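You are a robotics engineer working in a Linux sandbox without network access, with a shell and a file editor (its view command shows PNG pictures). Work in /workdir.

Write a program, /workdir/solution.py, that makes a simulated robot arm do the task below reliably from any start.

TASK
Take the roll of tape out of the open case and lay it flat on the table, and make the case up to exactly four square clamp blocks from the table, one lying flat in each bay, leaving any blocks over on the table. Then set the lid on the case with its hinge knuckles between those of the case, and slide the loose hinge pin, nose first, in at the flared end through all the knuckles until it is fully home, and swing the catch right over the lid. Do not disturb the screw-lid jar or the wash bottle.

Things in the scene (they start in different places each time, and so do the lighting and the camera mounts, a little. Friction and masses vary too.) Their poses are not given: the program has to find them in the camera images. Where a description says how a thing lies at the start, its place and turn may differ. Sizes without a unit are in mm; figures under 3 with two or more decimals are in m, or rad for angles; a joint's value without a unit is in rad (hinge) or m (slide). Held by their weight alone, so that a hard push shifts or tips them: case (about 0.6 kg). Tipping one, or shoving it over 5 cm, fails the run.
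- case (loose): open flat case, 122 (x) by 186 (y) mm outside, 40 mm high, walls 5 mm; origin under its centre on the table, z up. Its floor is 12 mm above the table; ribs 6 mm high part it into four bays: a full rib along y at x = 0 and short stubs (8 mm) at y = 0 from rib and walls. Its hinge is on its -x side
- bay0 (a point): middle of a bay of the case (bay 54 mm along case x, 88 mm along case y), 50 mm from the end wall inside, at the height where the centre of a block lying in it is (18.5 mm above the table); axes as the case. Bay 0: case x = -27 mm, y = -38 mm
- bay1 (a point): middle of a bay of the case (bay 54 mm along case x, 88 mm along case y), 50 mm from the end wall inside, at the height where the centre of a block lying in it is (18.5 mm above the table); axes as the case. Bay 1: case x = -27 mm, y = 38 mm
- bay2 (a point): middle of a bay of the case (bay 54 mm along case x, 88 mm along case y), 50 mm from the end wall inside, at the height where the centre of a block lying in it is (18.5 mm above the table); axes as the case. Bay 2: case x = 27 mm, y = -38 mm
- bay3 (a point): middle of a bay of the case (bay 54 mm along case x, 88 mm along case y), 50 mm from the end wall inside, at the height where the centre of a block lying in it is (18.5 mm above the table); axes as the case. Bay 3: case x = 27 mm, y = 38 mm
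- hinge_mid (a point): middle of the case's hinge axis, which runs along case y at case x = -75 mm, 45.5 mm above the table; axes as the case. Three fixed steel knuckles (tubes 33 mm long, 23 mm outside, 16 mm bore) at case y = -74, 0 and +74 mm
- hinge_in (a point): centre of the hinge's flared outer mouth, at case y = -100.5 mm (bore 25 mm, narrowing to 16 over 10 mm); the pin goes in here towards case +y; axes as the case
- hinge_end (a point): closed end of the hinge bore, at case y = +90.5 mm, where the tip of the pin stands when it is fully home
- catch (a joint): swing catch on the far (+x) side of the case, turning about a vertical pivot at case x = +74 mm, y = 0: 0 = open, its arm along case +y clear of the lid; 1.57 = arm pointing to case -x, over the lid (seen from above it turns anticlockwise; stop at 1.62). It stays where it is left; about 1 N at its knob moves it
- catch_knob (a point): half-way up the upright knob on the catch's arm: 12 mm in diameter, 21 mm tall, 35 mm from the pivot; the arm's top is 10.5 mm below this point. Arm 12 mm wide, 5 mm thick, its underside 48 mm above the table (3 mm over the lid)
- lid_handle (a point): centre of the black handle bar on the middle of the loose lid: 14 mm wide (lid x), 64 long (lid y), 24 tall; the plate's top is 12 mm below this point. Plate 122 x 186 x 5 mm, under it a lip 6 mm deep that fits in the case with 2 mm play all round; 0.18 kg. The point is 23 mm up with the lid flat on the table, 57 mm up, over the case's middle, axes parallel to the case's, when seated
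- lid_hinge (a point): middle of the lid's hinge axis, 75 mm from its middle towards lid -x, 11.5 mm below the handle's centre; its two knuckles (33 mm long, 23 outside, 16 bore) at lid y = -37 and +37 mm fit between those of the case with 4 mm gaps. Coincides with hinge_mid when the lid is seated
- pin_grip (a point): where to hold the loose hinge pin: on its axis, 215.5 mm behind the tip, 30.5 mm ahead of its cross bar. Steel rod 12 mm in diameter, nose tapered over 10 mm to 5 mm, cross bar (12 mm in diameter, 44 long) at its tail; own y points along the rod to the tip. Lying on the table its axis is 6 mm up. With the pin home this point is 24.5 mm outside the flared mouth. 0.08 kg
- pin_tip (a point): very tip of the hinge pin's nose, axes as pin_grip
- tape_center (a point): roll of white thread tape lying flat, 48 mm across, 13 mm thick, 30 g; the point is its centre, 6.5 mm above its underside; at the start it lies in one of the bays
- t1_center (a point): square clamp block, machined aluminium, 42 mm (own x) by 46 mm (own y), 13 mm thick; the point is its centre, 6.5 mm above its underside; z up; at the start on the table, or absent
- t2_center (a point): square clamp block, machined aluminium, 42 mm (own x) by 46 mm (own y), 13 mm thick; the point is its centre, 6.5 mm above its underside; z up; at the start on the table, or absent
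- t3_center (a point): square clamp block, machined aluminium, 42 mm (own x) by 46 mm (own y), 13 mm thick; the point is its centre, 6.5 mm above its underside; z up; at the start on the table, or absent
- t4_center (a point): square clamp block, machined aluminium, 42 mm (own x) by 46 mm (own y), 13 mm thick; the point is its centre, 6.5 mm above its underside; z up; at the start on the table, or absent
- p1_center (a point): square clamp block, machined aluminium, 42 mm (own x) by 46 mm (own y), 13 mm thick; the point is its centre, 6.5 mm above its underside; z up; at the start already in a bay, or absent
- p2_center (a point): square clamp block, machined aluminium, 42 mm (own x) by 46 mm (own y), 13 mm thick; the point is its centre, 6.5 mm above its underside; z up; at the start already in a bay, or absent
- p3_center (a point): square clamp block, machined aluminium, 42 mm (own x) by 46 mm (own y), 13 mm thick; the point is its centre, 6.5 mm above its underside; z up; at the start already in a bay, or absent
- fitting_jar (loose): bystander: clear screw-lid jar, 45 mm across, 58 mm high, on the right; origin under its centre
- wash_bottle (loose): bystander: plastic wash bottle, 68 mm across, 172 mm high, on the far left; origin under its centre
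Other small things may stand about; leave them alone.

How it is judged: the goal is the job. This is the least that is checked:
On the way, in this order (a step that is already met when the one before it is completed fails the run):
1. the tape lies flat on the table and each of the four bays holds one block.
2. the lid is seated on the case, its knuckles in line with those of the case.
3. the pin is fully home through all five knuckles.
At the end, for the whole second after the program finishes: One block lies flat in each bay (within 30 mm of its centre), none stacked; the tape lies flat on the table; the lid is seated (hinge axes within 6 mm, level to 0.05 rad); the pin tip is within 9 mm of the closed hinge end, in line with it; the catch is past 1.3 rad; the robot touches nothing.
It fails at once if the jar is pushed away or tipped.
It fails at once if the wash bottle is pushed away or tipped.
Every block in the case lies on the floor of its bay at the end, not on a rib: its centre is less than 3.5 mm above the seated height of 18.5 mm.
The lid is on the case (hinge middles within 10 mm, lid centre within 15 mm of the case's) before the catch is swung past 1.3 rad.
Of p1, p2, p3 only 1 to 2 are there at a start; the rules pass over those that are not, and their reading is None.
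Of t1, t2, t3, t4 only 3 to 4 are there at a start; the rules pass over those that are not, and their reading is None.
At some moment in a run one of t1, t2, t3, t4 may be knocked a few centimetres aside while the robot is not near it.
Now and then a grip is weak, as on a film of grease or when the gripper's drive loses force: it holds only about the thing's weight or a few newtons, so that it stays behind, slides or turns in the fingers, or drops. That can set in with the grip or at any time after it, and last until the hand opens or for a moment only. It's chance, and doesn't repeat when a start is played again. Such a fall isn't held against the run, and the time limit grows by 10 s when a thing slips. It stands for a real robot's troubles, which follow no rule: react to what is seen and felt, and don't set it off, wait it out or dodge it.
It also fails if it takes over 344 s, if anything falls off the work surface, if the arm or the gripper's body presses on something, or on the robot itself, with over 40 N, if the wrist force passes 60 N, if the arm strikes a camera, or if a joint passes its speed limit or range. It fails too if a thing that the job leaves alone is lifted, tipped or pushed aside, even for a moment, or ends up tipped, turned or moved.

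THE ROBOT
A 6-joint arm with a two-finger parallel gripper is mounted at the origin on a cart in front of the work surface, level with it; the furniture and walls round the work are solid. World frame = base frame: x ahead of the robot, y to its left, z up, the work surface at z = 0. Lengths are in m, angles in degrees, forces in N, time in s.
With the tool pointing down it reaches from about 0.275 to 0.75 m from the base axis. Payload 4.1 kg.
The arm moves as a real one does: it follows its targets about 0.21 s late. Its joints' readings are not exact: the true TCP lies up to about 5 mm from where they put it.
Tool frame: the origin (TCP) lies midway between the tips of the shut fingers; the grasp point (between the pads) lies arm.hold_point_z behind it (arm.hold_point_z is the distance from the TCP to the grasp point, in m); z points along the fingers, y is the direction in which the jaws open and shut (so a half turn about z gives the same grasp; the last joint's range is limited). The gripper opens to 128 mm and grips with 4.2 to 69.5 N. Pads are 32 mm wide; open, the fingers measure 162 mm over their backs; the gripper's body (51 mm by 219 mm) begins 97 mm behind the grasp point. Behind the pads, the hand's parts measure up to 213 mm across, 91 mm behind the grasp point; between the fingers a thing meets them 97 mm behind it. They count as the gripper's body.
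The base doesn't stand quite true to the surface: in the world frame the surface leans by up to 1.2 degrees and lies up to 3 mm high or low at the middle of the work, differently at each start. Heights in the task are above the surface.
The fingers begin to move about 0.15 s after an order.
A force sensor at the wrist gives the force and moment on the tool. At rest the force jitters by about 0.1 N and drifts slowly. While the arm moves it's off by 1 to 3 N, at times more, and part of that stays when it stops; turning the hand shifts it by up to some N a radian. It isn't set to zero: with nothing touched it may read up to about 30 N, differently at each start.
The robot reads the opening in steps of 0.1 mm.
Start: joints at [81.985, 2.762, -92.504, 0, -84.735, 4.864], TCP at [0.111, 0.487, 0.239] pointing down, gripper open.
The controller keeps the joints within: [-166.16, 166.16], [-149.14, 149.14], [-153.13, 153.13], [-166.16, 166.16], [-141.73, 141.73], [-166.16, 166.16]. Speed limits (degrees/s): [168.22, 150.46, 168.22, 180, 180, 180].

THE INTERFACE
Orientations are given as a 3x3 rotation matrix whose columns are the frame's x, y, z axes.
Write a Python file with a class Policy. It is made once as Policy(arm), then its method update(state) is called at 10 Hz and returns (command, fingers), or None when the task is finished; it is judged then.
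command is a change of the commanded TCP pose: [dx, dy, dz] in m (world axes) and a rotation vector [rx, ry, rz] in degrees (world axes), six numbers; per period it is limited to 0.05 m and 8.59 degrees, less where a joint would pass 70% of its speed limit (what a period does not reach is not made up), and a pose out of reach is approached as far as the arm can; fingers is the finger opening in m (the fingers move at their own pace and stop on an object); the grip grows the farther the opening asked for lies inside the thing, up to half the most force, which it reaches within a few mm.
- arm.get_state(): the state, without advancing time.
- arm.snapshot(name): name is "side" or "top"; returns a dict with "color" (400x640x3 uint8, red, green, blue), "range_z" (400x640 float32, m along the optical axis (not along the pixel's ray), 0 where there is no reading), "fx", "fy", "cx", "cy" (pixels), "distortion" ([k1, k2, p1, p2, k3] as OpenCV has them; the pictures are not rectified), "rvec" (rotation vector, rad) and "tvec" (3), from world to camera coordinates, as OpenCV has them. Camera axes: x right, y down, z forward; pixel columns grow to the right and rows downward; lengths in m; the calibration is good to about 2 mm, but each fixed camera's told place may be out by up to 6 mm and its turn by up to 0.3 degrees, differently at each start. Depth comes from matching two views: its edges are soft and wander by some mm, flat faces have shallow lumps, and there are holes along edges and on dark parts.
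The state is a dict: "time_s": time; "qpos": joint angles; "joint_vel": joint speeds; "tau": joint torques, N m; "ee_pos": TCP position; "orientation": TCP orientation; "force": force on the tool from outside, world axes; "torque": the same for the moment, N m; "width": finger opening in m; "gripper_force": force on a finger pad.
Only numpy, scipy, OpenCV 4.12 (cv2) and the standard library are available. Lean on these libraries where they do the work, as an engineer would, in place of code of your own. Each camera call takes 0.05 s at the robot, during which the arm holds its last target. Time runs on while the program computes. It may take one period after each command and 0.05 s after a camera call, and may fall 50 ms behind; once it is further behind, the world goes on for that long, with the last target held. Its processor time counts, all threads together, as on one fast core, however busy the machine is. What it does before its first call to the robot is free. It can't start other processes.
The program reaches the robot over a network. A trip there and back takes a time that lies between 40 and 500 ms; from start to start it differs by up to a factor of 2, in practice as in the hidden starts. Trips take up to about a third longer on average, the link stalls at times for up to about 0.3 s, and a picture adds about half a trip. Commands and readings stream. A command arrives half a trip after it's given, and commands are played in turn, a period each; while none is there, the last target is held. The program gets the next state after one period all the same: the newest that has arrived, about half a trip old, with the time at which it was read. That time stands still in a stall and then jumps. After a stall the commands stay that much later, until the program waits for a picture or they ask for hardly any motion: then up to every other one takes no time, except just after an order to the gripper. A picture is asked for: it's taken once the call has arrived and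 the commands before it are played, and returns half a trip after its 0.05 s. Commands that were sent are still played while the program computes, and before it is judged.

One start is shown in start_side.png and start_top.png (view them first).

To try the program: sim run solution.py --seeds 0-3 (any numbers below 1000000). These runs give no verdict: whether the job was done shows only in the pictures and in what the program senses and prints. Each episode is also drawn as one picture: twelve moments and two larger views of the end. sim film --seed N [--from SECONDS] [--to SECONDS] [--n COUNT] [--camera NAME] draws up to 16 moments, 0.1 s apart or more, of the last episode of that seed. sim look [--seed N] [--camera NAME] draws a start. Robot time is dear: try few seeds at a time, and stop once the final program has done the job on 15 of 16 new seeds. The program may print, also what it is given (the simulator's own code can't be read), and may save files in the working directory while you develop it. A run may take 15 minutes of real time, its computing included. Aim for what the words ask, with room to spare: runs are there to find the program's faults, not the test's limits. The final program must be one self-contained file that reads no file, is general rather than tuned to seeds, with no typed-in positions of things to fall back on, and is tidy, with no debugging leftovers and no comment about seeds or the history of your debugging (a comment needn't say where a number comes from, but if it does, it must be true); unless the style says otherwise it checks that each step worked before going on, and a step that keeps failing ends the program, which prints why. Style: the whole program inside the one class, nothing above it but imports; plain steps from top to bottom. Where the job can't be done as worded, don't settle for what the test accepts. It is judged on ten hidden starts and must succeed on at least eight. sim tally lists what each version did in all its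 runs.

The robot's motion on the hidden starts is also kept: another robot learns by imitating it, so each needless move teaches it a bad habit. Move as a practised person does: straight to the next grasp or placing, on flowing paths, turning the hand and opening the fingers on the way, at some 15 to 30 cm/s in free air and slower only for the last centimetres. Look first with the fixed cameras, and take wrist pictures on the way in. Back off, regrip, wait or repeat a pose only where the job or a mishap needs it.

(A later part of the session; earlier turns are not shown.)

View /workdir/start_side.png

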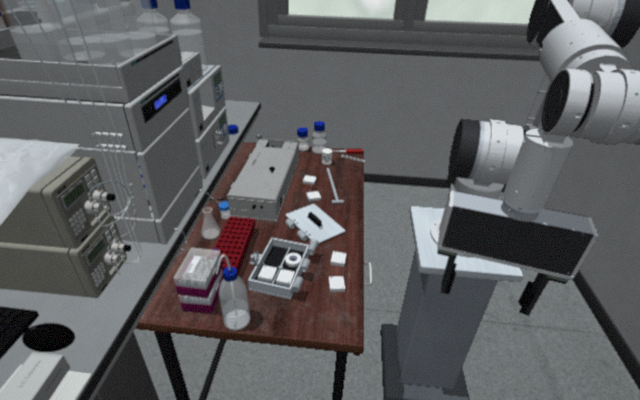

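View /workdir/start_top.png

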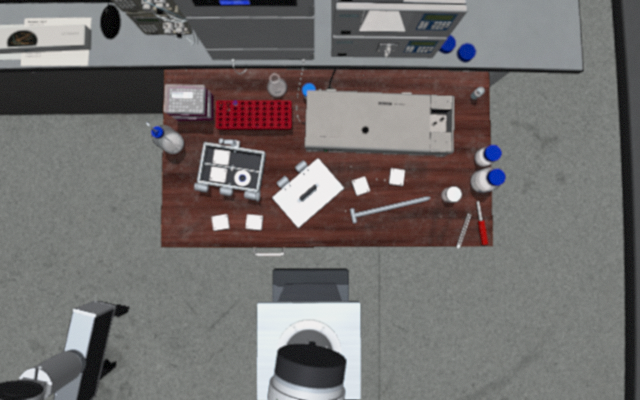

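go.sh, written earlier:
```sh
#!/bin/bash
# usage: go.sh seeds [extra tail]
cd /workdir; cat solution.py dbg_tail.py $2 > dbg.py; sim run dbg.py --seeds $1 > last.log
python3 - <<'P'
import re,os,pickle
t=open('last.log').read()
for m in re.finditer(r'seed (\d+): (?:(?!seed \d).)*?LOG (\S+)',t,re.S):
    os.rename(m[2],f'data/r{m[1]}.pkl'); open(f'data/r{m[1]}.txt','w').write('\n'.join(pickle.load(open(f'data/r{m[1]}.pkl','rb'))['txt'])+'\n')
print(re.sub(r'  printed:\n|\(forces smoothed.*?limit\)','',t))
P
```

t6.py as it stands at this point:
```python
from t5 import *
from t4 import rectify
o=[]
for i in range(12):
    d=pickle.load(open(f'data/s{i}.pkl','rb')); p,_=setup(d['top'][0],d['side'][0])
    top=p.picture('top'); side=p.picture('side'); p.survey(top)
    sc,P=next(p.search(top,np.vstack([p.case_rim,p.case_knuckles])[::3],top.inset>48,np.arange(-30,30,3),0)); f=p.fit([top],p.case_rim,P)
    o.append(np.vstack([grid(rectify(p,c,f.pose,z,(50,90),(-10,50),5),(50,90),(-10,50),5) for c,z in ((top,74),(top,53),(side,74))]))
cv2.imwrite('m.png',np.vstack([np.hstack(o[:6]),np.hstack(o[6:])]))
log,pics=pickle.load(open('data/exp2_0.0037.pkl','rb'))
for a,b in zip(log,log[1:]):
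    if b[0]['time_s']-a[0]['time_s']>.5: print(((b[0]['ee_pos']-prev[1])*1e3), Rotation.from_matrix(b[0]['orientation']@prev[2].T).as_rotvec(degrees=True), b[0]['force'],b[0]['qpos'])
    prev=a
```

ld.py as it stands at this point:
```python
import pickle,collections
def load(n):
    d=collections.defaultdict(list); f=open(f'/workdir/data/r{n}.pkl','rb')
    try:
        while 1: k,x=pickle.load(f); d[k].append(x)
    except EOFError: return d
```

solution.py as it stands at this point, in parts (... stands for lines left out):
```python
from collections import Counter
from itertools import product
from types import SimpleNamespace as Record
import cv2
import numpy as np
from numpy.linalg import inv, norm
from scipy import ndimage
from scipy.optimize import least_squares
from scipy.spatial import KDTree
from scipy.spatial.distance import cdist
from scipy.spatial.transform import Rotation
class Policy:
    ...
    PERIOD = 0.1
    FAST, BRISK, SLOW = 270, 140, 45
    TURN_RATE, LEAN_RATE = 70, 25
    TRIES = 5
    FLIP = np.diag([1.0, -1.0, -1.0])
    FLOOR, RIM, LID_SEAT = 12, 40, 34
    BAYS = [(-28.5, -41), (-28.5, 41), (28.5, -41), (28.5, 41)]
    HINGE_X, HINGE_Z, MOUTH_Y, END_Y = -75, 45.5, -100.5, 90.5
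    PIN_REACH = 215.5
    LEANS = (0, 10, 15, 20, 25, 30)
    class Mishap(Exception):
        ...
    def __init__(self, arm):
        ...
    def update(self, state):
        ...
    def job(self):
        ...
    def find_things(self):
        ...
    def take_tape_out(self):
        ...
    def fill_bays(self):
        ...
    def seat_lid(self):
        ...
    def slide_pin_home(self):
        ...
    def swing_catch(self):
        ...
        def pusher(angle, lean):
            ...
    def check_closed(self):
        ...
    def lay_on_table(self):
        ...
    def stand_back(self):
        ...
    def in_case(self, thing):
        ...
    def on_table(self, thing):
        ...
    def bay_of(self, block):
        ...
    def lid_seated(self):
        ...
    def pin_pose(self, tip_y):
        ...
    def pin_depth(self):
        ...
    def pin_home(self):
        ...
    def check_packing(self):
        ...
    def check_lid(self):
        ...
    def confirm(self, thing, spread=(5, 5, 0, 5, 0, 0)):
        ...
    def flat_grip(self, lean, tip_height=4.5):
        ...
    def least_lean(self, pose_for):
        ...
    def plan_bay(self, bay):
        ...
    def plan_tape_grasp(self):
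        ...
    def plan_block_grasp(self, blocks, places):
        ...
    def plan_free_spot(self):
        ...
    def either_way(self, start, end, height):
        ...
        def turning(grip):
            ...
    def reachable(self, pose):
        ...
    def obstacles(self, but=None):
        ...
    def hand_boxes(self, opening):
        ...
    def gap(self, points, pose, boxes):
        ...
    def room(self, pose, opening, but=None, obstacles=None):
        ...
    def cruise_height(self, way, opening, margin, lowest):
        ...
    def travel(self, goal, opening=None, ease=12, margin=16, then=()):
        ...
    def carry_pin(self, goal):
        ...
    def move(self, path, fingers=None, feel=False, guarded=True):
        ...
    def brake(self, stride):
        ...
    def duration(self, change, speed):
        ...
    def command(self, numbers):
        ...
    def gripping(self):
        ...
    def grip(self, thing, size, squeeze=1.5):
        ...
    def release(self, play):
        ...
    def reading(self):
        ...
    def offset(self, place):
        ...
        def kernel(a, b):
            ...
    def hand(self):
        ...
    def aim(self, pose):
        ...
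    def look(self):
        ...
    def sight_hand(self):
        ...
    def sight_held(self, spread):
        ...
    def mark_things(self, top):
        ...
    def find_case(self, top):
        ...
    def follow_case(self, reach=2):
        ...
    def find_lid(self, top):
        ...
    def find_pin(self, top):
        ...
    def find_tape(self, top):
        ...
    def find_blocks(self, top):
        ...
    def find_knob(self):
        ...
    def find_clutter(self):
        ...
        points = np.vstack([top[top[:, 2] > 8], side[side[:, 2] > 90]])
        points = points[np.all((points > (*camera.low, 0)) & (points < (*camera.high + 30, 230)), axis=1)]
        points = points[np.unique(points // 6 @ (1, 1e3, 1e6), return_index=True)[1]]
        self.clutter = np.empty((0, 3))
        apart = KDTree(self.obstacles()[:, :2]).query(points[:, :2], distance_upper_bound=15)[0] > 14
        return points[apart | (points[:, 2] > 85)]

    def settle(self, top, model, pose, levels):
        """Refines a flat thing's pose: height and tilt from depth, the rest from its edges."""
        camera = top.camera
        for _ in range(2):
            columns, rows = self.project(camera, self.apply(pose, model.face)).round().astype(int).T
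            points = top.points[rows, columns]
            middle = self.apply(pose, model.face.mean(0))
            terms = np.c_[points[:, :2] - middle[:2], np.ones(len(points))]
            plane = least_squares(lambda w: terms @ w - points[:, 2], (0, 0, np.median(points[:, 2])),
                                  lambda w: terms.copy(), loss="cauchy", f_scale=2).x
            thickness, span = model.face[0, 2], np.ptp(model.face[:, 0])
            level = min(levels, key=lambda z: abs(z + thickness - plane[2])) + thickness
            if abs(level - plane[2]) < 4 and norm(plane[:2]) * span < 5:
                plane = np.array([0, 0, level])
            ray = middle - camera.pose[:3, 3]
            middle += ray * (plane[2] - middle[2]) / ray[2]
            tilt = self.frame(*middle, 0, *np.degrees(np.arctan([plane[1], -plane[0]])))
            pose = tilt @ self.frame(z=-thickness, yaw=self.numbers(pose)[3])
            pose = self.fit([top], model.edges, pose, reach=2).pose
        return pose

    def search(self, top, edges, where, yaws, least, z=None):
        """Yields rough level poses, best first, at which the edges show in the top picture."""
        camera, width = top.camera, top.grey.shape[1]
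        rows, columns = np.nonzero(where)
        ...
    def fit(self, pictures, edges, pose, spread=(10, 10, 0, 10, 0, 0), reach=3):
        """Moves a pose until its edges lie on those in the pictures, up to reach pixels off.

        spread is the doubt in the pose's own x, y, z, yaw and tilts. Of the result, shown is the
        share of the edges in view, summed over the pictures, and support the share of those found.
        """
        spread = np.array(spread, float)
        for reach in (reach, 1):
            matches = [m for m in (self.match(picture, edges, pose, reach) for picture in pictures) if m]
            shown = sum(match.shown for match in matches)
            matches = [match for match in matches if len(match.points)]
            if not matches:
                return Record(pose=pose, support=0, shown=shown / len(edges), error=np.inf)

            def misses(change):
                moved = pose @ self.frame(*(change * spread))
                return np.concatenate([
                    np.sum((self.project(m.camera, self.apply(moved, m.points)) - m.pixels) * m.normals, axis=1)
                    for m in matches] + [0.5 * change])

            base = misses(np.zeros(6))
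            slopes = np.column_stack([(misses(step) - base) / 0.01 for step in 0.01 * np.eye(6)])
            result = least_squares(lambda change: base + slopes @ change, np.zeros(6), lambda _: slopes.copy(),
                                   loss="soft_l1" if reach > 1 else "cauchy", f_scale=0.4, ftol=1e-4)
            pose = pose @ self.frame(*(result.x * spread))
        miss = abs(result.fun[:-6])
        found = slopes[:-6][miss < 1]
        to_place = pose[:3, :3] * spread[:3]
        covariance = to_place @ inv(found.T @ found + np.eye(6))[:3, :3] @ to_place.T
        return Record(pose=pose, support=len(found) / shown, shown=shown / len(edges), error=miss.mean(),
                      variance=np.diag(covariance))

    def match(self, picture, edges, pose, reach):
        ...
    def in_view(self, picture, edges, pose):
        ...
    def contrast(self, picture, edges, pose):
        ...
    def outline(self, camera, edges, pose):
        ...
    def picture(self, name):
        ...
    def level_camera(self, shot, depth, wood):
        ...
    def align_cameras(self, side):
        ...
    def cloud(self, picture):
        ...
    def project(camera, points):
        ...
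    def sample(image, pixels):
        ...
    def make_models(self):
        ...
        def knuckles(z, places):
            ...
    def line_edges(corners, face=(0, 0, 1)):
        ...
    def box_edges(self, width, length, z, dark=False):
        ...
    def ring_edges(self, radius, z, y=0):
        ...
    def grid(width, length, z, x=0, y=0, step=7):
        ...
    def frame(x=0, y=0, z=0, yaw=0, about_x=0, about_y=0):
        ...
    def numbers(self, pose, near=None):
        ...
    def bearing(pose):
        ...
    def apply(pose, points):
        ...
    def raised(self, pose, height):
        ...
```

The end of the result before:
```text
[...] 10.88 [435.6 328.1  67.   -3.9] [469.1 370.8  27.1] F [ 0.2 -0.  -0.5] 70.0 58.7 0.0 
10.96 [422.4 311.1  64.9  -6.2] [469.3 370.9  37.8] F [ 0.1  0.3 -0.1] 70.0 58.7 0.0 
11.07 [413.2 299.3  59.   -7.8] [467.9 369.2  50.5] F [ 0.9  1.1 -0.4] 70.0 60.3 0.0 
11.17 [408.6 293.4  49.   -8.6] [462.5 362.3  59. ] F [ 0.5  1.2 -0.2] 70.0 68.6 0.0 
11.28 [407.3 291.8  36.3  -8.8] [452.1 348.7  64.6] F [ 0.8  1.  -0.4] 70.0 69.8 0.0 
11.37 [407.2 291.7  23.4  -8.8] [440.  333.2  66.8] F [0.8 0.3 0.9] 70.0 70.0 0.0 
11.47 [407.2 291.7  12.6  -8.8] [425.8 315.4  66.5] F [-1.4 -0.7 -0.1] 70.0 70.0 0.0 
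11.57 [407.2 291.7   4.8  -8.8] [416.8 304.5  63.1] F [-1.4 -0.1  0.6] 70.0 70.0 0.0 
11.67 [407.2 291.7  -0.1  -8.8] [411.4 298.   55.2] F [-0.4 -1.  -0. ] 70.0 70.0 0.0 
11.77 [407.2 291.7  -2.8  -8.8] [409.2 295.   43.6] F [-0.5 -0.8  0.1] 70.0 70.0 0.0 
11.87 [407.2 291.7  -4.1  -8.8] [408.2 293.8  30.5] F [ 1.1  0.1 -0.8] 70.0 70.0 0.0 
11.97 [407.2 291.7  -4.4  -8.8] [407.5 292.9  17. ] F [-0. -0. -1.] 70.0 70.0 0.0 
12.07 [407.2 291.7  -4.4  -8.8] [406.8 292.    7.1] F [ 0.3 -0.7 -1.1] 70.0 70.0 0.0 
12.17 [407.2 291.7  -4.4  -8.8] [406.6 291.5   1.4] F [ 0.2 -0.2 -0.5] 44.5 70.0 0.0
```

```bash
cd /workdir; cat > ed.py <<'E'
def rep(*pairs,fn='/workdir/solution.py'):
    s=open(fn).read()
    for a,b in zip(pairs[::2],pairs[1::2]):
        assert s.count(a)==1,(s.count(a),a)
        s=s.replace(a,b)
    open(fn,'w').write(s)
def meth(name,text,fn='/workdir/solution.py'):
    import re
    s=open(fn).read()
    m=re.search(r'    def %s\(.*?(?=\n    (def |@|# ---)|\Z)'%name,s,re.S)
    s=s[:m.start()]+(text.strip('\n')+'\n' if text else '')+s[m.end()+(0 if text else 1):]
    open(fn,'w').write(s)
E
python3 - <<'E'
from ed import *
rep('''            result = least_squares(lambda change: base + slopes @ change, np.zeros(6), lambda _: slopes.copy(),
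                                   loss="soft_l1" if reach > 1 else "cauchy", f_scale=0.4, ftol=1e-4)
            pose = pose @ self.frame(*(result.x * spread))
        miss = abs(result.fun[:-6])
        found = slopes[:-6][miss < 1]''','''            result = least_squares(lambda change: base + slopes @ change, np.zeros(7), lambda _: slopes.copy(),
                                   loss=loss, f_scale=0.4, ftol=1e-4)
            pose = pose @ self.frame(*(result.x[:6] * spread))
        miss = abs(result.fun[:-7])
        found = slopes[:-7][miss < 1]''',
'''        for reach in (reach, 1):''','''        for reach, loss in ((reach, "soft_l1"), (1, "cauchy")):''',
'''                moved = pose @ self.frame(*(change * spread))
''','''                moved, glare = pose @ self.frame(*(change[:6] * spread)), 0.1 * change[6]
''','''                    for m in matches] + [0.5''','''                    - glare for m in matches] + [0.5''',
"misses(np.zeros(6))","misses(np.zeros(7))","0.01 * np.eye(6)","0.01 * np.eye(7)","found + np.eye(6)","found + np.eye(7)")
meth('settle','''
    def settle(self, top, model, pose, levels):
        """Refines a flat thing's pose: height and tilt from depth, the rest from its edges."""
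        camera, thickness = top.camera, model.face[0, 2]
        pose = self.fit([top], model.edges, pose).pose
        columns, rows = self.project(camera, self.apply(pose, model.face)).round().astype(int).T
        points, middle = top.points[rows, columns], self.apply(pose, (0, 0, thickness))
        terms = np.c_[points[:, :2] - middle[:2], np.ones(len(points))]
        *slope, height = least_squares(lambda w: terms @ w - points[:, 2], (0, 0, np.median(points[:, 2])),
                                       lambda w: terms.copy(), loss="cauchy", f_scale=2).x

        # Depth is lumpy: a thing that is hardly above one of its resting levels lies flat on it.
        level = max((z for z in levels if z + thickness < height + 5), default=0) + thickness
        if height < level + 3.5:
            slope, height = (0, 0), level
        ray = middle - camera.pose[:3, 3]
        middle += ray * (height - middle[2]) / ray[2]
        tilt = self.frame(*middle, 0, *np.degrees(np.arctan([slope[1], -slope[0]])))
        return self.fit([top], model.edges, tilt @ self.frame(z=-thickness, yaw=self.numbers(pose)[3])).pose
''')
E
cat > t7.py <<'E'
import pickle,time,numpy as np,cv2
np.set_printoptions(precision=1,suppress=True,linewidth=200)
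from solution import Policy
from ld import load
st=load(3)['log'][0][0]
class A:
    def __init__(s,d,k): s.d=d; s.k=k
    def snapshot(s,n): return s.d[n][s.k]
for i in range(12):
    d=pickle.load(open(f'data/s{i}.pkl','rb'))
    for k in range(4):
        p=Policy(A(d,k)); p.state=st; t=time.process_time(); p.find_things(); t=time.process_time()-t
        bl=sorted(p.blocks,key=lambda b:b.pose[1,3])
        g=p.plan_tape_grasp()
        print(i,k,'%.2f'%t,'catch',p.catch_angle,'z',np.array([x.pose[2,3] for x in [p.lid,p.tape]+bl]),'yaw',np.array([p.numbers(b.pose)[3]%180 for b in bl]),'leans',[round(p.numbers(p.plan_bay(b)[1])[5]) for b in p.BAYS],'tape',g.opening,round(g.cost,1),p.sightings[0][1],len(p.clutter))
E
OMP_NUM_THREADS=1 OPENBLAS_NUM_THREADS=1 python3 t7.py;  ./go.sh 3; cat data/r3.txt
```

```text
0 0 1.72 catch 10 z [ 0. 12.  0. 12. 12.  0.  0.] yaw [140.9 168.5 169.1  41.3  31.6] leans [0, 0, 0, 0] tape 58 -4.7 [ 8.1 -2.4 10.6] 14132
0 1 1.59 catch 9 z [ 0. 12.  0. 12. 12.  0.  0.] yaw [140.9 168.5 169.   41.3  31.6] leans [0, 0, 0, 0] tape 58 -3.2 [ 8.  -2.3 10.5] 14029
0 2 1.61 catch 9 z [ 0. 12.  0. 12. 12.  0.  0.] yaw [141.  168.5 169.   41.3  31.6] leans [0, 0, 0, 0] tape 55 -2.5 [ 8.4 -2.5 10.5] 14124
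0 3 1.43 catch 10 z [ 0. 12.  0. 12. 12.  0.  0.] yaw [141.  168.4 169.   41.3  31.6] leans [0, 0, 0, 0] tape 55 -2.1 [ 8.5 -3.1 11.5] 14291
1 0 1.53 catch 13 z [ 0. 12.  0.  0.  0. 12.  0.] yaw [ 4.2 26.1 29.   9.8 31.8] leans [0, 0, 0, 0] tape 58 -4.5 [0.5 2.5 4.5] 13917
1 1 1.58 catch 13 z [ 0. 12.  0.  0.  0. 12.  0.] yaw [ 4.3 26.1 29.   9.9 31.8] leans [0, 0, 0, 0] tape 58 -4.1 [0.4 2.5 4.6] 13906
1 2 1.56 catch 13 z [ 0. 12.  0.  0.  0. 12.  0.] yaw [ 4.2 26.  29.   9.9 31.9] leans [0, 0, 0, 0] tape 55 -3.4 [0.4 2.4 4.7] 13997
1 3 1.59 catch 13 z [ 0. 12.  0.  0.  0. 12.  0.] yaw [ 4.2 26.1 28.9 10.  31.9] leans [0, 0, 0, 0] tape 58 -4.2 [0.3 2.8 3.9] 13951
2 0 1.64 catch 11 z [-0. 12.  0.  0. 12.  0. 12.  0.] yaw [  8.5 166.5 170.6 169.6 170.5 120.7] leans [0, 0, 0, -25] tape 58 -4.3 [ 6.6 -1.7  8.8] 14361
2 1 1.71 catch 11 z [ 0. 12.  0.  0. 12.  0. 12.  0.] yaw [  8.4 166.4 170.6 169.6 170.5 120.6] leans [0, 0, 0, -25] tape 62 -5.4 [ 6.7 -1.7  8.5] 14072
2 2 1.32 catch 11 z [ 0. 12.  0.  0. 12.  0. 12.  0.] yaw [  8.4 166.5 170.6 169.6 170.5 120.7] leans [0, 0, 0, -25] tape 58 -4.0 [ 6.9 -1.8  8.7] 14088
2 3 1.32 catch 11 z [ 0. 12.  0.  0. 12.  0. 12.  0.] yaw [  8.5 166.5 170.7 169.7 170.5 120.6] leans [0, 0, 0, -25] tape 58 -4.5 [ 6.9 -2.   8.9] 14043
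3 0 1.71 catch 11 z [ 0. 12.  0.  0.  0. 12.  0.] yaw [177.2  16.1  15.4   1.2 171.2] leans [0, 0, 0, 0] tape 58 -4.3 [ 3.9 -8.5  7.2] 14057
3 1 1.53 catch 11 z [-0.  12.   0.   0.  34.5  0.  12.   0. ] yaw [177.2  16.1  24.7  15.4   1.1 171.3] leans [0, 0, 0, 0] tape 55 -1.5 [ 3.8 -8.6  7.4] 13952
3 2 1.40 catch 11 z [ 0. 12.  0.  0.  0. 12.  0.] yaw [177.2  16.   15.4   1.1 171.2] leans [0, 0, 0, 0] tape 55 -2.0 [ 3.5 -8.3  6.9] 14023
3 3 1.72 catch 11 z [ 0. 12.  0.  0.  0. 12.  0.] yaw [177.3  16.1  15.4   1.2 171.2] leans [0, 0, 0, 0] tape 58 -4.4 [ 3.9 -8.7  7.3] 14015
4 0 1.36 catch 3 z [ 0. 12.  0.  0.  0. 12. 12.] yaw [142.5 122.9  45.  170.9 171.7] leans [0, 0, 0, 0] tape 58 -3.5 [ 0.3 -0.3  2.7] 13958
4 1 1.29 catch 3 z [ 0. 12.  0.  0.  0. 12. 12.] yaw [142.5 122.8  45.  170.8 171.7] leans [0, 0, 0, 0] tape 58 -3.6 [ 0.5 -0.6  2.9] 14078
4 2 1.41 catch 3 z [ 0. 12.  0.  0.  0. 12. 12.] yaw [142.6 122.9  45.  170.8 171.9] leans [0, 0, 0, 0] tape 58 -3.5 [ 0.8 -0.7  3. ] 14080
4 3 1.51 catch 3 z [ 0. 12.  0.  0.  0. 12. 12.] yaw [142.6 122.8  44.9 170.9 171.8] leans [0, 0, 0, 0] tape 58 -3.5 [ 0.7 -0.5  2.7] 14056
5 0 1.75 catch 9 z [ 0. 12.  0.  0.  0.  0. 12.] yaw [137.7  67.5  96.4 115.1 173.7] leans [0, 0, 0, 0] tape 55 -0.9 [ 3.7 -1.9  1.9] 13997
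5 1 1.65 catch 9 z [ 0. 12.  0.  0.  0.  0. 12.] yaw [137.8  67.5  96.4 115.2 173.6] leans [0, 0, 0, 0] tape 55 -2.6 [ 3.9 -1.9  2. ] 14033
5 2 1.73 catch 9 z [ 0. 12.  0.  0.  0.  0. 12.] yaw [137.7  67.4  96.3 115.1 173.6] leans [0, 0, 0, 0] tape 55 -1.9 [ 3.7 -1.7  1.9] 13841
5 3 1.60 catch 9 z [ 0. 12.  0.  0.  0.  0. 12.] yaw [137.6  67.5  96.4 115.1 173.8] leans [0, 0, 0, 0] tape 55 -1.8 [ 3.4 -1.6  1.6] 14228
6 0 1.40 catch 10 z [ 0. 12.  0.  0.  0. 12.] yaw [ 49.7 111.3  87.4 177.5] leans [0, 0, 0, 0] tape 58 -3.8 [ 1.1 -6.7  8.9] 14209
6 1 1.53 catch 10 z [ 0. 12.  0.  0.  0. 12.] yaw [ 49.8 111.3  87.5 177.4] leans [0, 0, 0, -10] tape 55 -0.4 [ 1.  -6.6  8.5] 14055
6 2 1.46 catch 10 z [ 0. 12.  0.  0.  0. 12.] yaw [ 49.8 111.4  87.4 177.5] leans [0, 0, 0, 0] tape 55 -2.4 [ 0.8 -6.3  8.2] 14290
6 3 1.49 catch 10 z [ 0. 12.  0.  0.  0. 12.] yaw [ 49.7 111.3  87.5 177.5] leans [0, 0, 0, -10] tape 55 -2.1 [ 0.4 -6.1  7.7] 14331
7 0 1.83 catch 2 z [ 0.  12.   0.   0.   0.  16.2  0.  12. ] yaw [ 16.2 164.5   1.5 175.5 166.7 175.1] leans [0, 0, 0, -20] tape 58 -4.5 [ 1.4 -3.6  2.2] 14313
7 1 1.49 catch 2 z [ 0. 12.  0.  0.  0. 12.  0. 12.] yaw [ 16.2 164.5   1.6 175.8 166.6 175.1] leans [0, 0, 0, -20] tape 58 -4.9 [ 1.2 -3.2  1.7] 14459
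7 2 1.60 catch 2 z [ 0. 12.  0.  0.  0. 12.  0. 12.] yaw [ 16.2 164.5   1.6 175.9 166.8 175.1] leans [0, 0, 0, -15] tape 58 -5.0 [ 1.5 -3.4  1.9] 14273
7 3 1.62 catch 2 z [ 0.  12.   0.   0.   0.  12.   0.  12.  35.3] yaw [ 16.3 164.5   1.7 175.8 166.7 175.2  81.9] leans [0, 0, 0, -20] tape 58 -5.0 [ 1.5 -3.5  1.9] 14266
8 0 1.36 catch 3 z [ 0. 12.  0.  0.  0. 12.  0.] yaw [ 11.  114.1 107.2   4.8  97.6] leans [0, 0, 0, 0] tape 58 -5.0 [ 2.5 -3.7  5.7] 13960
8 1 1.48 catch 4 z [ 0. 12.  0.  0.  0. 12.  0.] yaw [ 11.2 114.1 107.2   4.9  97.6] leans [0, 0, 0, 0] tape 58 -3.8 [ 2.5 -3.5  5.1] 14152
8 2 1.47 catch 4 z [ 0. 12.  0.  0.  0. 12.  0.] yaw [ 11.1 114.1 107.1   4.9  97.6] leans [0, 0, 0, 0] tape 58 -4.7 [ 2.3 -3.4  5.1] 14120
8 3 1.74 catch 4 z [ 0. 12.  0.  0.  0. 12.  0.] yaw [ 11.1 114.2 107.2   4.9  97.5] leans [0, 0, 0, 0] tape 55 -2.1 [ 2.7 -4.   5.9] 14109
9 0 1.55 catch 11 z [ 0. 12.  0.  0.  0. 12.] yaw [ 81.9 101.8  12.3   3.8] leans [0, 0, 0, 0] tape 58 -5.0 [10.2  0.7  3.8] 14096
9 1 1.56 catch 11 z [ 0. 12.  0.  0.  0. 12.] yaw [ 82.  101.7  12.3   3.8] leans [0, 0, 0, 0] tape 58 -3.8 [10.5  0.4  4.1] 14257
9 2 1.44 catch 11 z [ 0. 12.  0.  0.  0. 12.] yaw [ 82.  101.8  12.4   3.9] leans [0, 0, 0, 0] tape 58 -4.7 [10.7  0.2  4.4] 14111
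9 3 1.38 catch 11 z [ 0. 12.  0.  0.  0. 12.] yaw [ 81.9 101.7  12.3   3.8] leans [0, 0, 0, 0] tape 58 -4.7 [10.7  0.4  4.1] 14118
10 0 1.81 catch 13 z [ 0. 12.  0.  0. 12.  0.] yaw [ 67.  106.8 174.3 114.7] leans [0, 0, 0, 0] tape 55 -0.6 [ 1.8 -2.7 11.6] 14042
10 1 1.85 catch 13 z [ 0. 12.  0.  0. 12.  0.] yaw [ 67.  106.8 174.1 114.6] leans [0, 0, 0, 0] tape 55 -2.0 [ 1.7 -2.8 11.8] 13929
10 2 1.61 catch 13 z [ 0. 12.  0.  0. 12.  0.] yaw [ 67.  106.8 174.1 114.6] leans [0, 0, 0, 0] tape 55 -2.7 [ 2.2 -3.1 12.1] 14135
10 3 1.51 catch 13 z [ 0. 12.  0.  0. 12.  0.] yaw [ 67.  106.9 174.3 114.6] leans [0, 0, 0, 0] tape 55 -3.5 [ 1.2 -2.3 10.7] 13905
11 0 1.79 catch 7 z [ 0. 12.  0.  0. 12. 12.  0.] yaw [164.1 167.4 171.2 170.8 158.3] leans [0, 0, 0, 0] tape 58 -3.7 [-5.9 -3.6  3.3] 14475
11 1 1.84 catch 7 z [ 0. 12.  0.  0. 12. 12.  0.] yaw [164.1 167.4 171.3 171.  158.4] leans [0, 0, 0, 0] tape 58 -4.2 [-5.6 -3.8  3.7] 14410
11 2 1.76 catch 7 z [ 0. 12.  0.  0. 12. 12.  0.] yaw [164.1 167.4 171.4 170.8 158.2] leans [0, 0, 0, 0] tape 58 -3.9 [-5.6 -4.   3.9] 14252
11 3 1.60 catch 7 z [-0. 12.  0.  0. 12. 12.  0.] yaw [164.2 167.3 171.4 170.6 158.3] leans [0, 0, 0, 0] tape 58 -4.4 [-5.6 -3.8  3.6] 14397
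Traceback (most recent call last):
  File "<stdin>", line 5, in <module>
  File "/workdir/ld.py", line 5, in load
    while 1: k,x=pickle.load(f); d[k].append(x)
                 ~~~~~~~~~~~^^^
_pickle.UnpicklingError: pickle data was truncated
```

```bash
cd /workdir; sed -i 's/except EOFError/except (EOFError,pickle.UnpicklingError)/' ld.py; cat last.log; ls -la data/r3.pkl; python3 -c "
from ld import load
print('\n'.join(load(3)['txt']))"
```

```text
seed 3: stopped at 61.65 s: the program stopped with an error, or used up its computing time (61.65 s, 1.25 s of it while the program computed)
  peaks (forces smoothed over 0.04 s; joint_speed as a share of its limit): {'wrist_N': 29.12, 'joint_speed': 0.52}
  printed:
    LOG data/run_0.013178.pkl
    Traceback (most recent call last):
      File "/workdir/dbg.py", line 944, in update
        s.log.append((st,getattr(s,'sent',None),s.opening,s.held.model.name if s.held else '',getattr(s,'rest_force',None)))
        ~~~~~~~~~~~~^^^^^^^^^^^^^^^^^^^^^^^^^^^^^^^^^^^^^^^^^^^^^^^^^^^^^^^^^^^^^^^^^^^^^^^^^^^^^^^^^^^^^^^^^^^^^^^^^^^^^^^^
      File "/workdir/dbg.py", line 927, in append
        for p in _L.pend: _pk.dump(p,_L.f)
                          ~~~~~~~~^^^^^^^^
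    OSError: [Errno 27] File too large
    seat_lid: the lid slipped out of the fingers
      at 35.575
    seat_lid: the lid slipped out of the fingers
      at 42.7417
    slide_pin_home: the lid is not seated
      at 59.275
    Traceback (most recent call last):
      File "/workdir/dbg.py", line 961, in find_things
        try: return super().find_things()
                    ~~~~~~~~~~~~~~~~~~~^^
      File "/workdir/dbg.py", line 78, in find_things
        self.pictures = top, side = self.picture("top"), self.picture("side")
                                    ~~~~~~~~~~~~^^^^^^^
      File "/workdir/dbg.py", line 764, in picture
        shot = self.arm.snapshot(name)
      File "/workdir/dbg.py", line 932, in snapshot
        r=s.a.snapshot(n); s.pics.append((n,r,s.a.get_state())); s.ev.append(('pic',len(s.pics)-1)); return r
                           ~~~~~~~~~~~~~^^^^^^^^^^^^^^^^^^^^^^^
      File "/workdir/dbg.py", line 927, in append
        for p in _L.pend: _pk.dump(p,_L.f)
                          ~~~~~~~~^^^^^^^^
    OSError: [Errno 27] File too large
    
    During handling of the above exception, another exception occurred:
    
    Traceback (most recent call last):
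      File "/workdir/dbg.py", line 941, in update
        try: r=super().update(st)
               ~~~~~~~~~~~~~~^^^^
      File "/workdir/dbg.py", line 52, in update
        return next(self.commands, None)
      File "/workdir/dbg.py", line 64, in job
        yield from step() or ()
                   ~~~~^^
      File "/workdir/dbg.py", line 964, in find_things
        if t and s.case: s.say('FOUND',t.model.name,s.numbers(t.pose,0),s.numbers(s.in_case(t),0))
                         ~~~~~^^^^^^^^^^^^^^^^^^^^^^^^^^^^^^^^^^^^^^^^^^^^^^^^^^^^^^^^^^^^^^^^^^^^
      File "/workdir/dbg.py", line 938, in say
        def say(s,*a): s.txt.append('%.1f '%s.state['time_s']+' '.join(str(round(float(x),2)) if isinstance(x,(float,np.floating)) else str(x) for x in a))
                       ~~~~~~~~~~~~^^^^^^^^^^^^^^^^^^^^^^^^^^^^^^^^^^^^^^^^^^^^^^^^^^^^^^^^^^^^^^^^^^^^^^^^^^^^^^^^^^^^^^^^^^^^^^^^^^^^^^^^^^^^^^^^^^^^^^^^
      File "/workdir/dbg.py", line 927, in append
        for p in _L.pend: _pk.dump(p,_L.f)
                          ~~~~~~~~^^^^^^^^
    OSError: [Errno 27] File too large
    
    Exception ignored in: <_io.BufferedWriter name='data/run_0.013178.pkl'>
    OSError: [Errno 27] File too large
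seed 3 drawn, picture: /workdir/pics/film_19_3.png
1 run
-rw-r--r-- 1 agent agent 67108864 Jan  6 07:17 data/r3.pkl
0.0  #0 align_cameras  d [ 0.3 10.3  0.  -0.3  0.   0. ] incase [ 0.3 10.3  0.  -0.3  0.   0. ] sup 0.96 shown 0.96 err 0.24 
0.0  #1 sight_hand  d [-7.5 -5.6  7.2  0.3  0.   0. ] incase [-423.4  286.5  247.8   75.6    0.9    0.4] sup 0.87 shown 1.14 err 0.34 [0.2 0.2 0.2]
0.0 FOUND case [551.6 206.    0.    1.8   0.    0. ] [ 0. -0.  0.  0.  0.  0.]
0.0 FOUND lid [520.  -21.2   0.  -10.6   0.    0. ] [ -38.8 -226.1    0.   -12.5    0.     0. ]
0.0 FOUND pin [ 445.9 -353.6    6.     4.7    0.     0. ] [-123.4 -556.     6.     2.9    0.     0. ]
0.0 FOUND tape [525.1 241.1  12.   -0.2   0.    0. ] [-25.4  35.9  12.   -2.1   0.    0. ]
0.0 FOUND block [ 540.3 -312.3    0.    -2.8    0.     0. ] [ -27.7 -517.7    0.    -4.6    0.     0. ]
0.0 FOUND block [407.2 282.7   0.   -8.8   0.    0. ] [-141.9   81.2    0.   -10.6    0.     0. ]
0.0 FOUND block [ 538.  -205.7    0.    16.1    0.     0. ] [ -26.6 -411.1    0.    14.3    0.     0. ]
0.0 FOUND block [410.7 149.5   0.   15.4   0.    0. ] [-142.6  -52.     0.    13.6    0.     0. ]
0.0 FOUND block [580.2 169.5  12.    1.2   0.    0. ] [ 27.5 -37.4  12.   -0.6   0.    0. ]
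4.6  #2 sight_hand  d [-2.9  1.7  0.8 -0.3  0.   0. ] incase [-28.2  38.1  63.4  -0.3   0.   -0.1] sup 0.85 shown 0.33 err 0.29 [0.4 0.7 1.2]
4.6  #3 follow_case  d [ 0.  -0.2  0.   0.1  0.   0. ] incase [ 0.  -0.2  0.   0.1  0.   0. ] sup 0.89 shown 1.67 err 0.28 
5.9 GRIP tape [524.3 247.8   9.9   1.8   0.    0. ] catch 11
6.7  #4 sight_hand  d [ 0.2 -1.1 -0.4 -0.3  0.   0. ] incase [-24.8  34.8  17.4  -0.3  -0.   -0. ] sup 0.88 shown 0.31 err 0.24 [0.4 0.7 1.2]
6.7  #5 follow_case  d [-0.  -0.2  0.   0.2  0.   0. ] incase [-0.  -0.2  0.   0.2  0.   0. ] sup 0.89 shown 1.65 err 0.29 
6.7  w 46.68 F 7.58 in_hand [-0.1  0.  -5.3 -2.1  0.   0. ] [-0.1  0.7  6.7]
9.0 RELEASE [462.2 370.5  -1.1   1.8   0.    0. ] w 46.68 F 7.39 short 0
9.9  #6 sight_hand  d [ 0.4 -0.2  1.3 -0.1  0.   0. ] incase [-82.4 159.4   7.5  -0.1  -0.    0. ] sup 0.99 shown 0.31 err 0.2 [0.3 0.7 1. ]
9.9  #7 follow_case  d [-0.  -0.1  0.  -0.   0.   0. ] incase [-0.  -0.1  0.  -0.   0.   0. ] sup 0.96 shown 1.4 err 0.25 
9.9  force [0. 0. 0.]
9.9  #8 confirm block d [ 0.4 -1.2  0.   0.6  0.   0. ] incase [-141.8   80.     0.   -10.     0.     0. ] sup 0.86 shown 2.0 err 0.45 
12.3 GRIP block [405.5 290.3  -3.3  -8.8   0.    0. ] catch 11
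13.1  #9 sight_hand  d [ 0.2  0.5  0.1 -0.2  0.   0. ] incase [-141.5   81.7    4.8  -10.8    0.    -0. ] sup 0.98 shown 0.34 err 0.24 [0.3 0.6 0.9]
13.1  #10 follow_case  d [ 0.1 -0.2  0.  -0.   0.   0. ] incase [ 0.1 -0.2  0.  -0.   0.   0. ] sup 0.93 shown 1.91 err 0.3 
13.1  w 45.75 F 34.75 in_hand [-0.2  0.  -4.6  0.   0.   0. ] [-1.4 -0.3  6. ]
13.1  #11 confirm tape d [-1.1  1.1  0.   0.   0.   0. ] incase [-83.6 160.6   1.7  -2.   -0.    0. ] sup 0.86 shown 1.82 err 0.39 
13.1  #12 confirm block d [-0.2 -1.   0.   0.4  0.   0. ] incase [ 27.2 -38.4  12.   -0.2   0.    0. ] sup 0.97 shown 2.0 err 0.27 
15.4 RELEASE [521.  253.3   9.4   1.8   0.    0. ] w 45.75 F 34.75 short 0
16.3  #13 sight_hand  d [ 0.2 -0.1 -0.2 -0.2  0.   0. ] incase [-28.2  40.9  16.9  -0.2   0.    0. ] sup 0.9 shown 0.31 err 0.23 [0.4 0.7 1.3]
16.3  #14 follow_case  d [-0.  -0.3  0.   0.1  0.   0. ] incase [-0.  -0.3  0.   0.1  0.   0. ] sup 0.9 shown 1.66 err 0.27 
16.3  force [0. 0. 0.]
16.3  #15 confirm block d [ 0.4 -1.8  0.  -0.   0.   0. ] incase [-141.9  -53.7    0.    13.6    0.     0. ] sup 0.91 shown 2.0 err 0.39 
18.6 GRIP block [409.2 156.7  -3.   15.4   0.    0. ] catch 11
19.5  #16 sight_hand  d [ 0.4  0.5 -2.2 -0.2  0.   0. ] incase [-142.1  -51.4    2.6   13.5   -0.    -0. ] sup 0.9 shown 0.38 err 0.28 [0.4 0.8 1.2]
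19.5  #17 follow_case  d [ 0.1 -0.3  0.   0.   0.   0. ] incase [ 0.1 -0.3  0.   0.   0.   0. ] sup 0.94 shown 1.92 err 0.29 
19.5  w 45.75 F 34.75 in_hand [-0.3  0.  -3.5  0.   0.   0. ] [-1.1 -0.2  6.7]
19.5  #18 confirm tape d [-1.2  0.8  0.   0.   0.   0. ] incase [-83.8 160.4   1.7  -2.   -0.    0. ] sup 1.0 shown 2.0 err 0.15 
19.5  #19 confirm block d [ 0.7 -0.5  0.  -0.6  0.   0. ] incase [-27.7  40.5  12.   -0.6   0.    0. ] sup 0.89 shown 2.0 err 0.3 
19.5  #20 confirm block d [-0.   0.2  0.   0.   0.   0. ] incase [ 27.2 -38.3  12.   -0.2   0.    0. ] sup 0.99 shown 2.0 err 0.27 
21.8 RELEASE [523.7 171.1   9.2   1.8   0.    0. ] w 45.75 F 34.75 short 0
22.6  #21 sight_hand  d [ 0.4 -0.   0.1 -0.2  0.   0. ] incase [-27.8 -41.1  16.2  -0.2  -0.   -0. ] sup 0.89 shown 0.34 err 0.26 [0.4 0.8 1.6]
22.6  #22 follow_case  d [-0.2 -1.   0.   0.2  0.   0. ] incase [-0.2 -1.   0.   0.2  0.   0. ] sup 0.89 shown 1.38 err 0.3 
22.6  force [0. 0. 0.]
22.6  #23 confirm block d [ 0.3  0.   0.  -0.1  0.   0. ] incase [ -26.3 -411.     0.    14.2    0.     0. ] sup 1.0 shown 1.45 err 0.25 
25.5 GRIP block [ 536.5 -199.3   -1.2   16.1    0.     0. ] catch 11
26.4  #24 sight_hand  d [-0.5 -0.6 -0.  -0.1  0.   0. ] incase [ -26.8 -412.     4.7   14.2   -0.    -0. ] sup 0.65 shown 0.27 err 0.15 [0.5 1.  2.2]
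26.4  #25 follow_case  d [-0.  -0.3  0.  -0.   0.   0. ] incase [-0.  -0.3  0.  -0.   0.   0. ] sup 0.93 shown 1.92 err 0.3 
26.4  w 45.51 F 34.75 in_hand [ 0.3  0.  -4.8 -0.   0.   0. ] [0. 0. 0.]
26.4  #26 confirm tape d [-1.3  0.8  0.   0.   0.   0. ] incase [-83.8 160.4   1.7  -2.   -0.    0. ] sup 1.0 shown 2.0 err 0.13 
26.4  #27 confirm block d [ 0. -0.  0.  0.  0.  0.] incase [-27.7  40.5  12.   -0.6   0.    0. ] sup 0.91 shown 2.0 err 0.28 
26.4  #28 confirm block d [-0.1  0.   0.  -0.1  0.   0. ] incase [-28.4 -41.   12.   -0.1  -0.   -0. ] sup 1.0 shown 2.0 err 0.26 
26.4  #29 confirm block d [-0.  -0.   0.  -0.1  0.   0. ] incase [ 27.2 -38.3  12.   -0.3   0.    0. ] sup 1.0 shown 2.0 err 0.26 
30.0 RELEASE [577.5 255.1   9.8   1.8  -0.   -0. ] w 45.51 F 34.75 short 0
30.9  #30 sight_hand  d [ 0.5 -0.   0.4  0.3  0.   0. ] incase [28.5 40.8 17.3  0.3 -0.   0. ] sup 0.93 shown 0.33 err 0.26 [0.4 0.8 1.3]
30.9  #31 follow_case  d [-0.4 -0.1  0.   0.3  0.   0. ] incase [-0.4 -0.1  0.   0.3  0.   0. ] sup 0.77 shown 1.35 err 0.33 
30.9  force [0. 0. 0.]
33.6 GRIP lid [518.8 -14.3   8.8  79.4   0.    0. ] catch 11
34.4  #32 sight_hand  d [ 0.2 -0.4  0.8  0.2  0.   0. ] incase [ -38.2 -225.8   16.1   77.7    0.    -0. ] sup 0.85 shown 0.84 err 0.37 [0.4 0.5 0.5]
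34.4  #33 follow_case  d [-0.1 -0.   0.   0.3  0.   0. ] incase [-0.1 -0.   0.   0.3  0.   0. ] sup 0.93 shown 1.62 err 0.32 
34.4  w 13.92 F 7.63 in_hand [ -0.4   0.  -15.9 -90.   -0.   -0. ] [0. 0. 0.]
34.4  #34 confirm tape d [-1.3  0.8  0.   0.   0.   0. ] incase [-83.8 160.4   1.7  -2.   -0.    0. ] sup 1.0 shown 2.0 err 0.13 
34.4  #35 confirm block d [-0.1  0.3 -0.   0.6  0.   0. ] incase [-27.8  40.8  12.   -0.    0.    0. ] sup 0.89 shown 2.0 err 0.28 
34.4  #36 confirm block d [-6.1 20.7  0.  -0.1  0.   0. ] incase [22.4 61.5 12.  -0.1 -0.   0. ] sup 0.8 shown 2.0 err 0.47 
34.4  #37 confirm block d [0.1 1.1 0.  0.4 0.  0. ] incase [-28.3 -39.9  12.    0.3  -0.   -0. ] sup 1.0 shown 1.32 err 0.28 
34.4  #38 confirm block d [-0.2  1.5  0.  -0.3  0.   0. ] incase [ 27.  -36.9  12.   -0.5   0.    0. ] sup 0.98 shown 1.37 err 0.26 
35.6 MISHAP the lid slipped out of the fingers
37.4  #39 follow_case  d [-0.1  0.5  0.   0.2  0.   0. ] incase [-0.1  0.5  0.   0.2  0.   0. ] sup 0.92 shown 1.92 err 0.31 
37.4 FOUND case [551.6 206.    0.    1.8   0.    0. ] [ 0. -0.  0.  0.  0.  0.]
37.4 FOUND lid [518.3 -21.1   0.  -10.7   0.    0. ] [ -40.4 -225.9    0.   -12.5    0.     0. ]
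37.4 FOUND pin [ 445.9 -353.7    6.     4.7    0.     0. ] [-123.4 -556.1    6.     2.9    0.     0. ]
37.4 FOUND tape [462.8 364.    0.   -0.2   0.    0. ] [-83.7 160.7   0.   -2.    0.    0. ]
37.4 FOUND block [ 540.3 -312.3    0.    -2.9    0.     0. ] [ -27.7 -517.7    0.    -4.7    0.     0. ]
37.4 FOUND block [580.2 170.   12.    2.    0.    0. ] [ 27.5 -36.9  12.    0.2   0.    0. ]
37.4 FOUND block [522.5 247.8  12.    2.1   0.    0. ] [-27.7  42.6  12.    0.3   0.    0. ]
37.4 FOUND block [524.5 165.3  12.    1.1   0.    0. ] [-28.3 -39.8  12.   -0.7   0.    0. ]
37.4 FOUND block [572.1 268.3  12.    2.8   0.    0. ] [22.5 61.6 12.   1.   0.   0. ]
40.8 GRIP lid [516.9 -14.3   8.2  79.3   0.    0. ] catch 11
41.6  #40 sight_hand  d [-0.1  0.1  0.1  0.1  0.   0. ] incase [ -40.5 -226.2   15.1   77.5   -0.     0. ] sup 0.84 shown 0.85 err 0.37 [0.4 0.5 0.5]
41.6  #41 follow_case  d [-0.1 -0.   0.   0.2  0.   0. ] incase [-0.1 -0.   0.   0.2  0.   0. ] sup 0.92 shown 1.61 err 0.31 
41.6  w 13.92 F 10.65 in_hand [  0.2   0.  -15.1 -90.    0.    0. ] [0. 0. 0.]
42.7 MISHAP the lid slipped out of the fingers
44.5  #42 follow_case  d [-0.1  0.5  0.   0.2  0.   0. ] incase [-0.1  0.5  0.   0.2  0.   0. ] sup 0.92 shown 1.92 err 0.31 
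44.5 FOUND case [551.6 206.    0.    1.8   0.    0. ] [ 0. -0.  0.  0.  0.  0.]
44.5 FOUND lid [516.3 -20.9   0.  -10.9   0.    0. ] [ -42.4 -225.7    0.   -12.7    0.     0. ]
44.5 FOUND pin [ 445.9 -353.7    6.     4.7    0.     0. ] [-123.4 -556.1    6.     2.8    0.     0. ]
44.5 FOUND tape [462.8 364.1   0.   -0.2   0.    0. ] [-83.7 160.8   0.   -2.    0.    0. ]
44.5 FOUND block [ 540.3 -312.3    0.    -2.8    0.     0. ] [ -27.7 -517.7    0.    -4.6    0.     0. ]
44.5 FOUND block [580.2 170.   12.    2.2   0.    0. ] [ 27.5 -36.9  12.    0.3   0.    0. ]
44.5 FOUND block [522.5 247.7  12.    2.1   0.    0. ] [-27.7  42.6  12.    0.3   0.    0. ]
44.5 FOUND block [524.5 165.3  12.    1.1   0.    0. ] [-28.4 -39.8  12.   -0.7   0.    0. ]
44.5 FOUND block [572.1 268.3  12.    2.8   0.    0. ] [22.5 61.6 12.   1.   0.   0. ]
48.0 GRIP lid [515.  -14.1   8.2  79.1   0.    0. ] catch 11
48.9  #43 sight_hand  d [-0.1 -0.1 -0.1  0.1  0.   0. ] incase [ -42.3 -225.8   15.    77.4   -0.    -0. ] sup 0.83 shown 0.84 err 0.35 [0.4 0.5 0.5]
48.9  #44 follow_case  d [-0.1 -0.   0.   0.2  0.   0. ] incase [-0.1 -0.   0.   0.2  0.   0. ] sup 0.93 shown 1.62 err 0.31 
48.9  w 13.81 F 34.75 in_hand [  0.   0. -15. -90.   0.   0.] [0.1 1.4 6.9]
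52.4  #45 sight_hand  d [-0.3  0.3 -0.2  0.   0.   0. ] incase [ 3.5 -0.2 70.7 90.   0.   0. ] sup 0.92 shown 0.93 err 0.24 [0.3 0.3 0.4]
52.4  #46 follow_case  d [ 1.  -2.2  0.   0.7  0.   0. ] incase [ 1.  -2.2  0.   0.7  0.   0. ] sup 0.95 shown 1.05 err 0.25 
52.4  #47 sight_held  d [-0.7 -0.4 -1.3 -0.1  0.2 -0.1] incase [ 1.9  1.7 54.4 -0.7  0.2 -0.1] sup 0.73 shown 1.47 err 0.29 
54.0 RELEASE [552.5 211.5  45.7  92.5   0.1   0.2] w 13.81 F 34.76 short 2.37
54.9  #48 sight_hand  d [-0.1 -0.1 -0.1  0.1  0.   0. ] incase [ 1.   0.1 52.7 90.2  0.1  0.2] sup 0.94 shown 0.92 err 0.21 [0.3 0.3 0.4]
54.9  #49 follow_case  d [1.4 1.2 0.  0.4 0.  0. ] incase [1.4 1.2 0.  0.4 0.  0. ] sup 0.48 shown 1.39 err 0.33 
54.9  force [0. 0. 0.]
59.3  #50 sight_hand  d [-0.3  0.4  0.9 -0.6  0.   0. ] incase [-131.1 -552.5   24.9   91.6    0.    -0. ] sup 0.94 shown 0.74 err 0.3 [0.4 0.8 0.6]
59.3  #51 follow_case  d [ 1.8  0.7  0.  -0.4  0.   0. ] incase [ 1.8  0.7  0.  -0.4  0.   0. ] sup 0.88 shown 1.48 err 0.28 
59.3  #52 confirm lid d [ 0.7 -0.2  4.8 -0.1 -0.6  0.6] incase [-1.1 -0.8 38.8  0.3 -0.6  0.6] sup 0.96 shown 2.0 err 0.22 
59.3 MISHAP the lid is not seated
```

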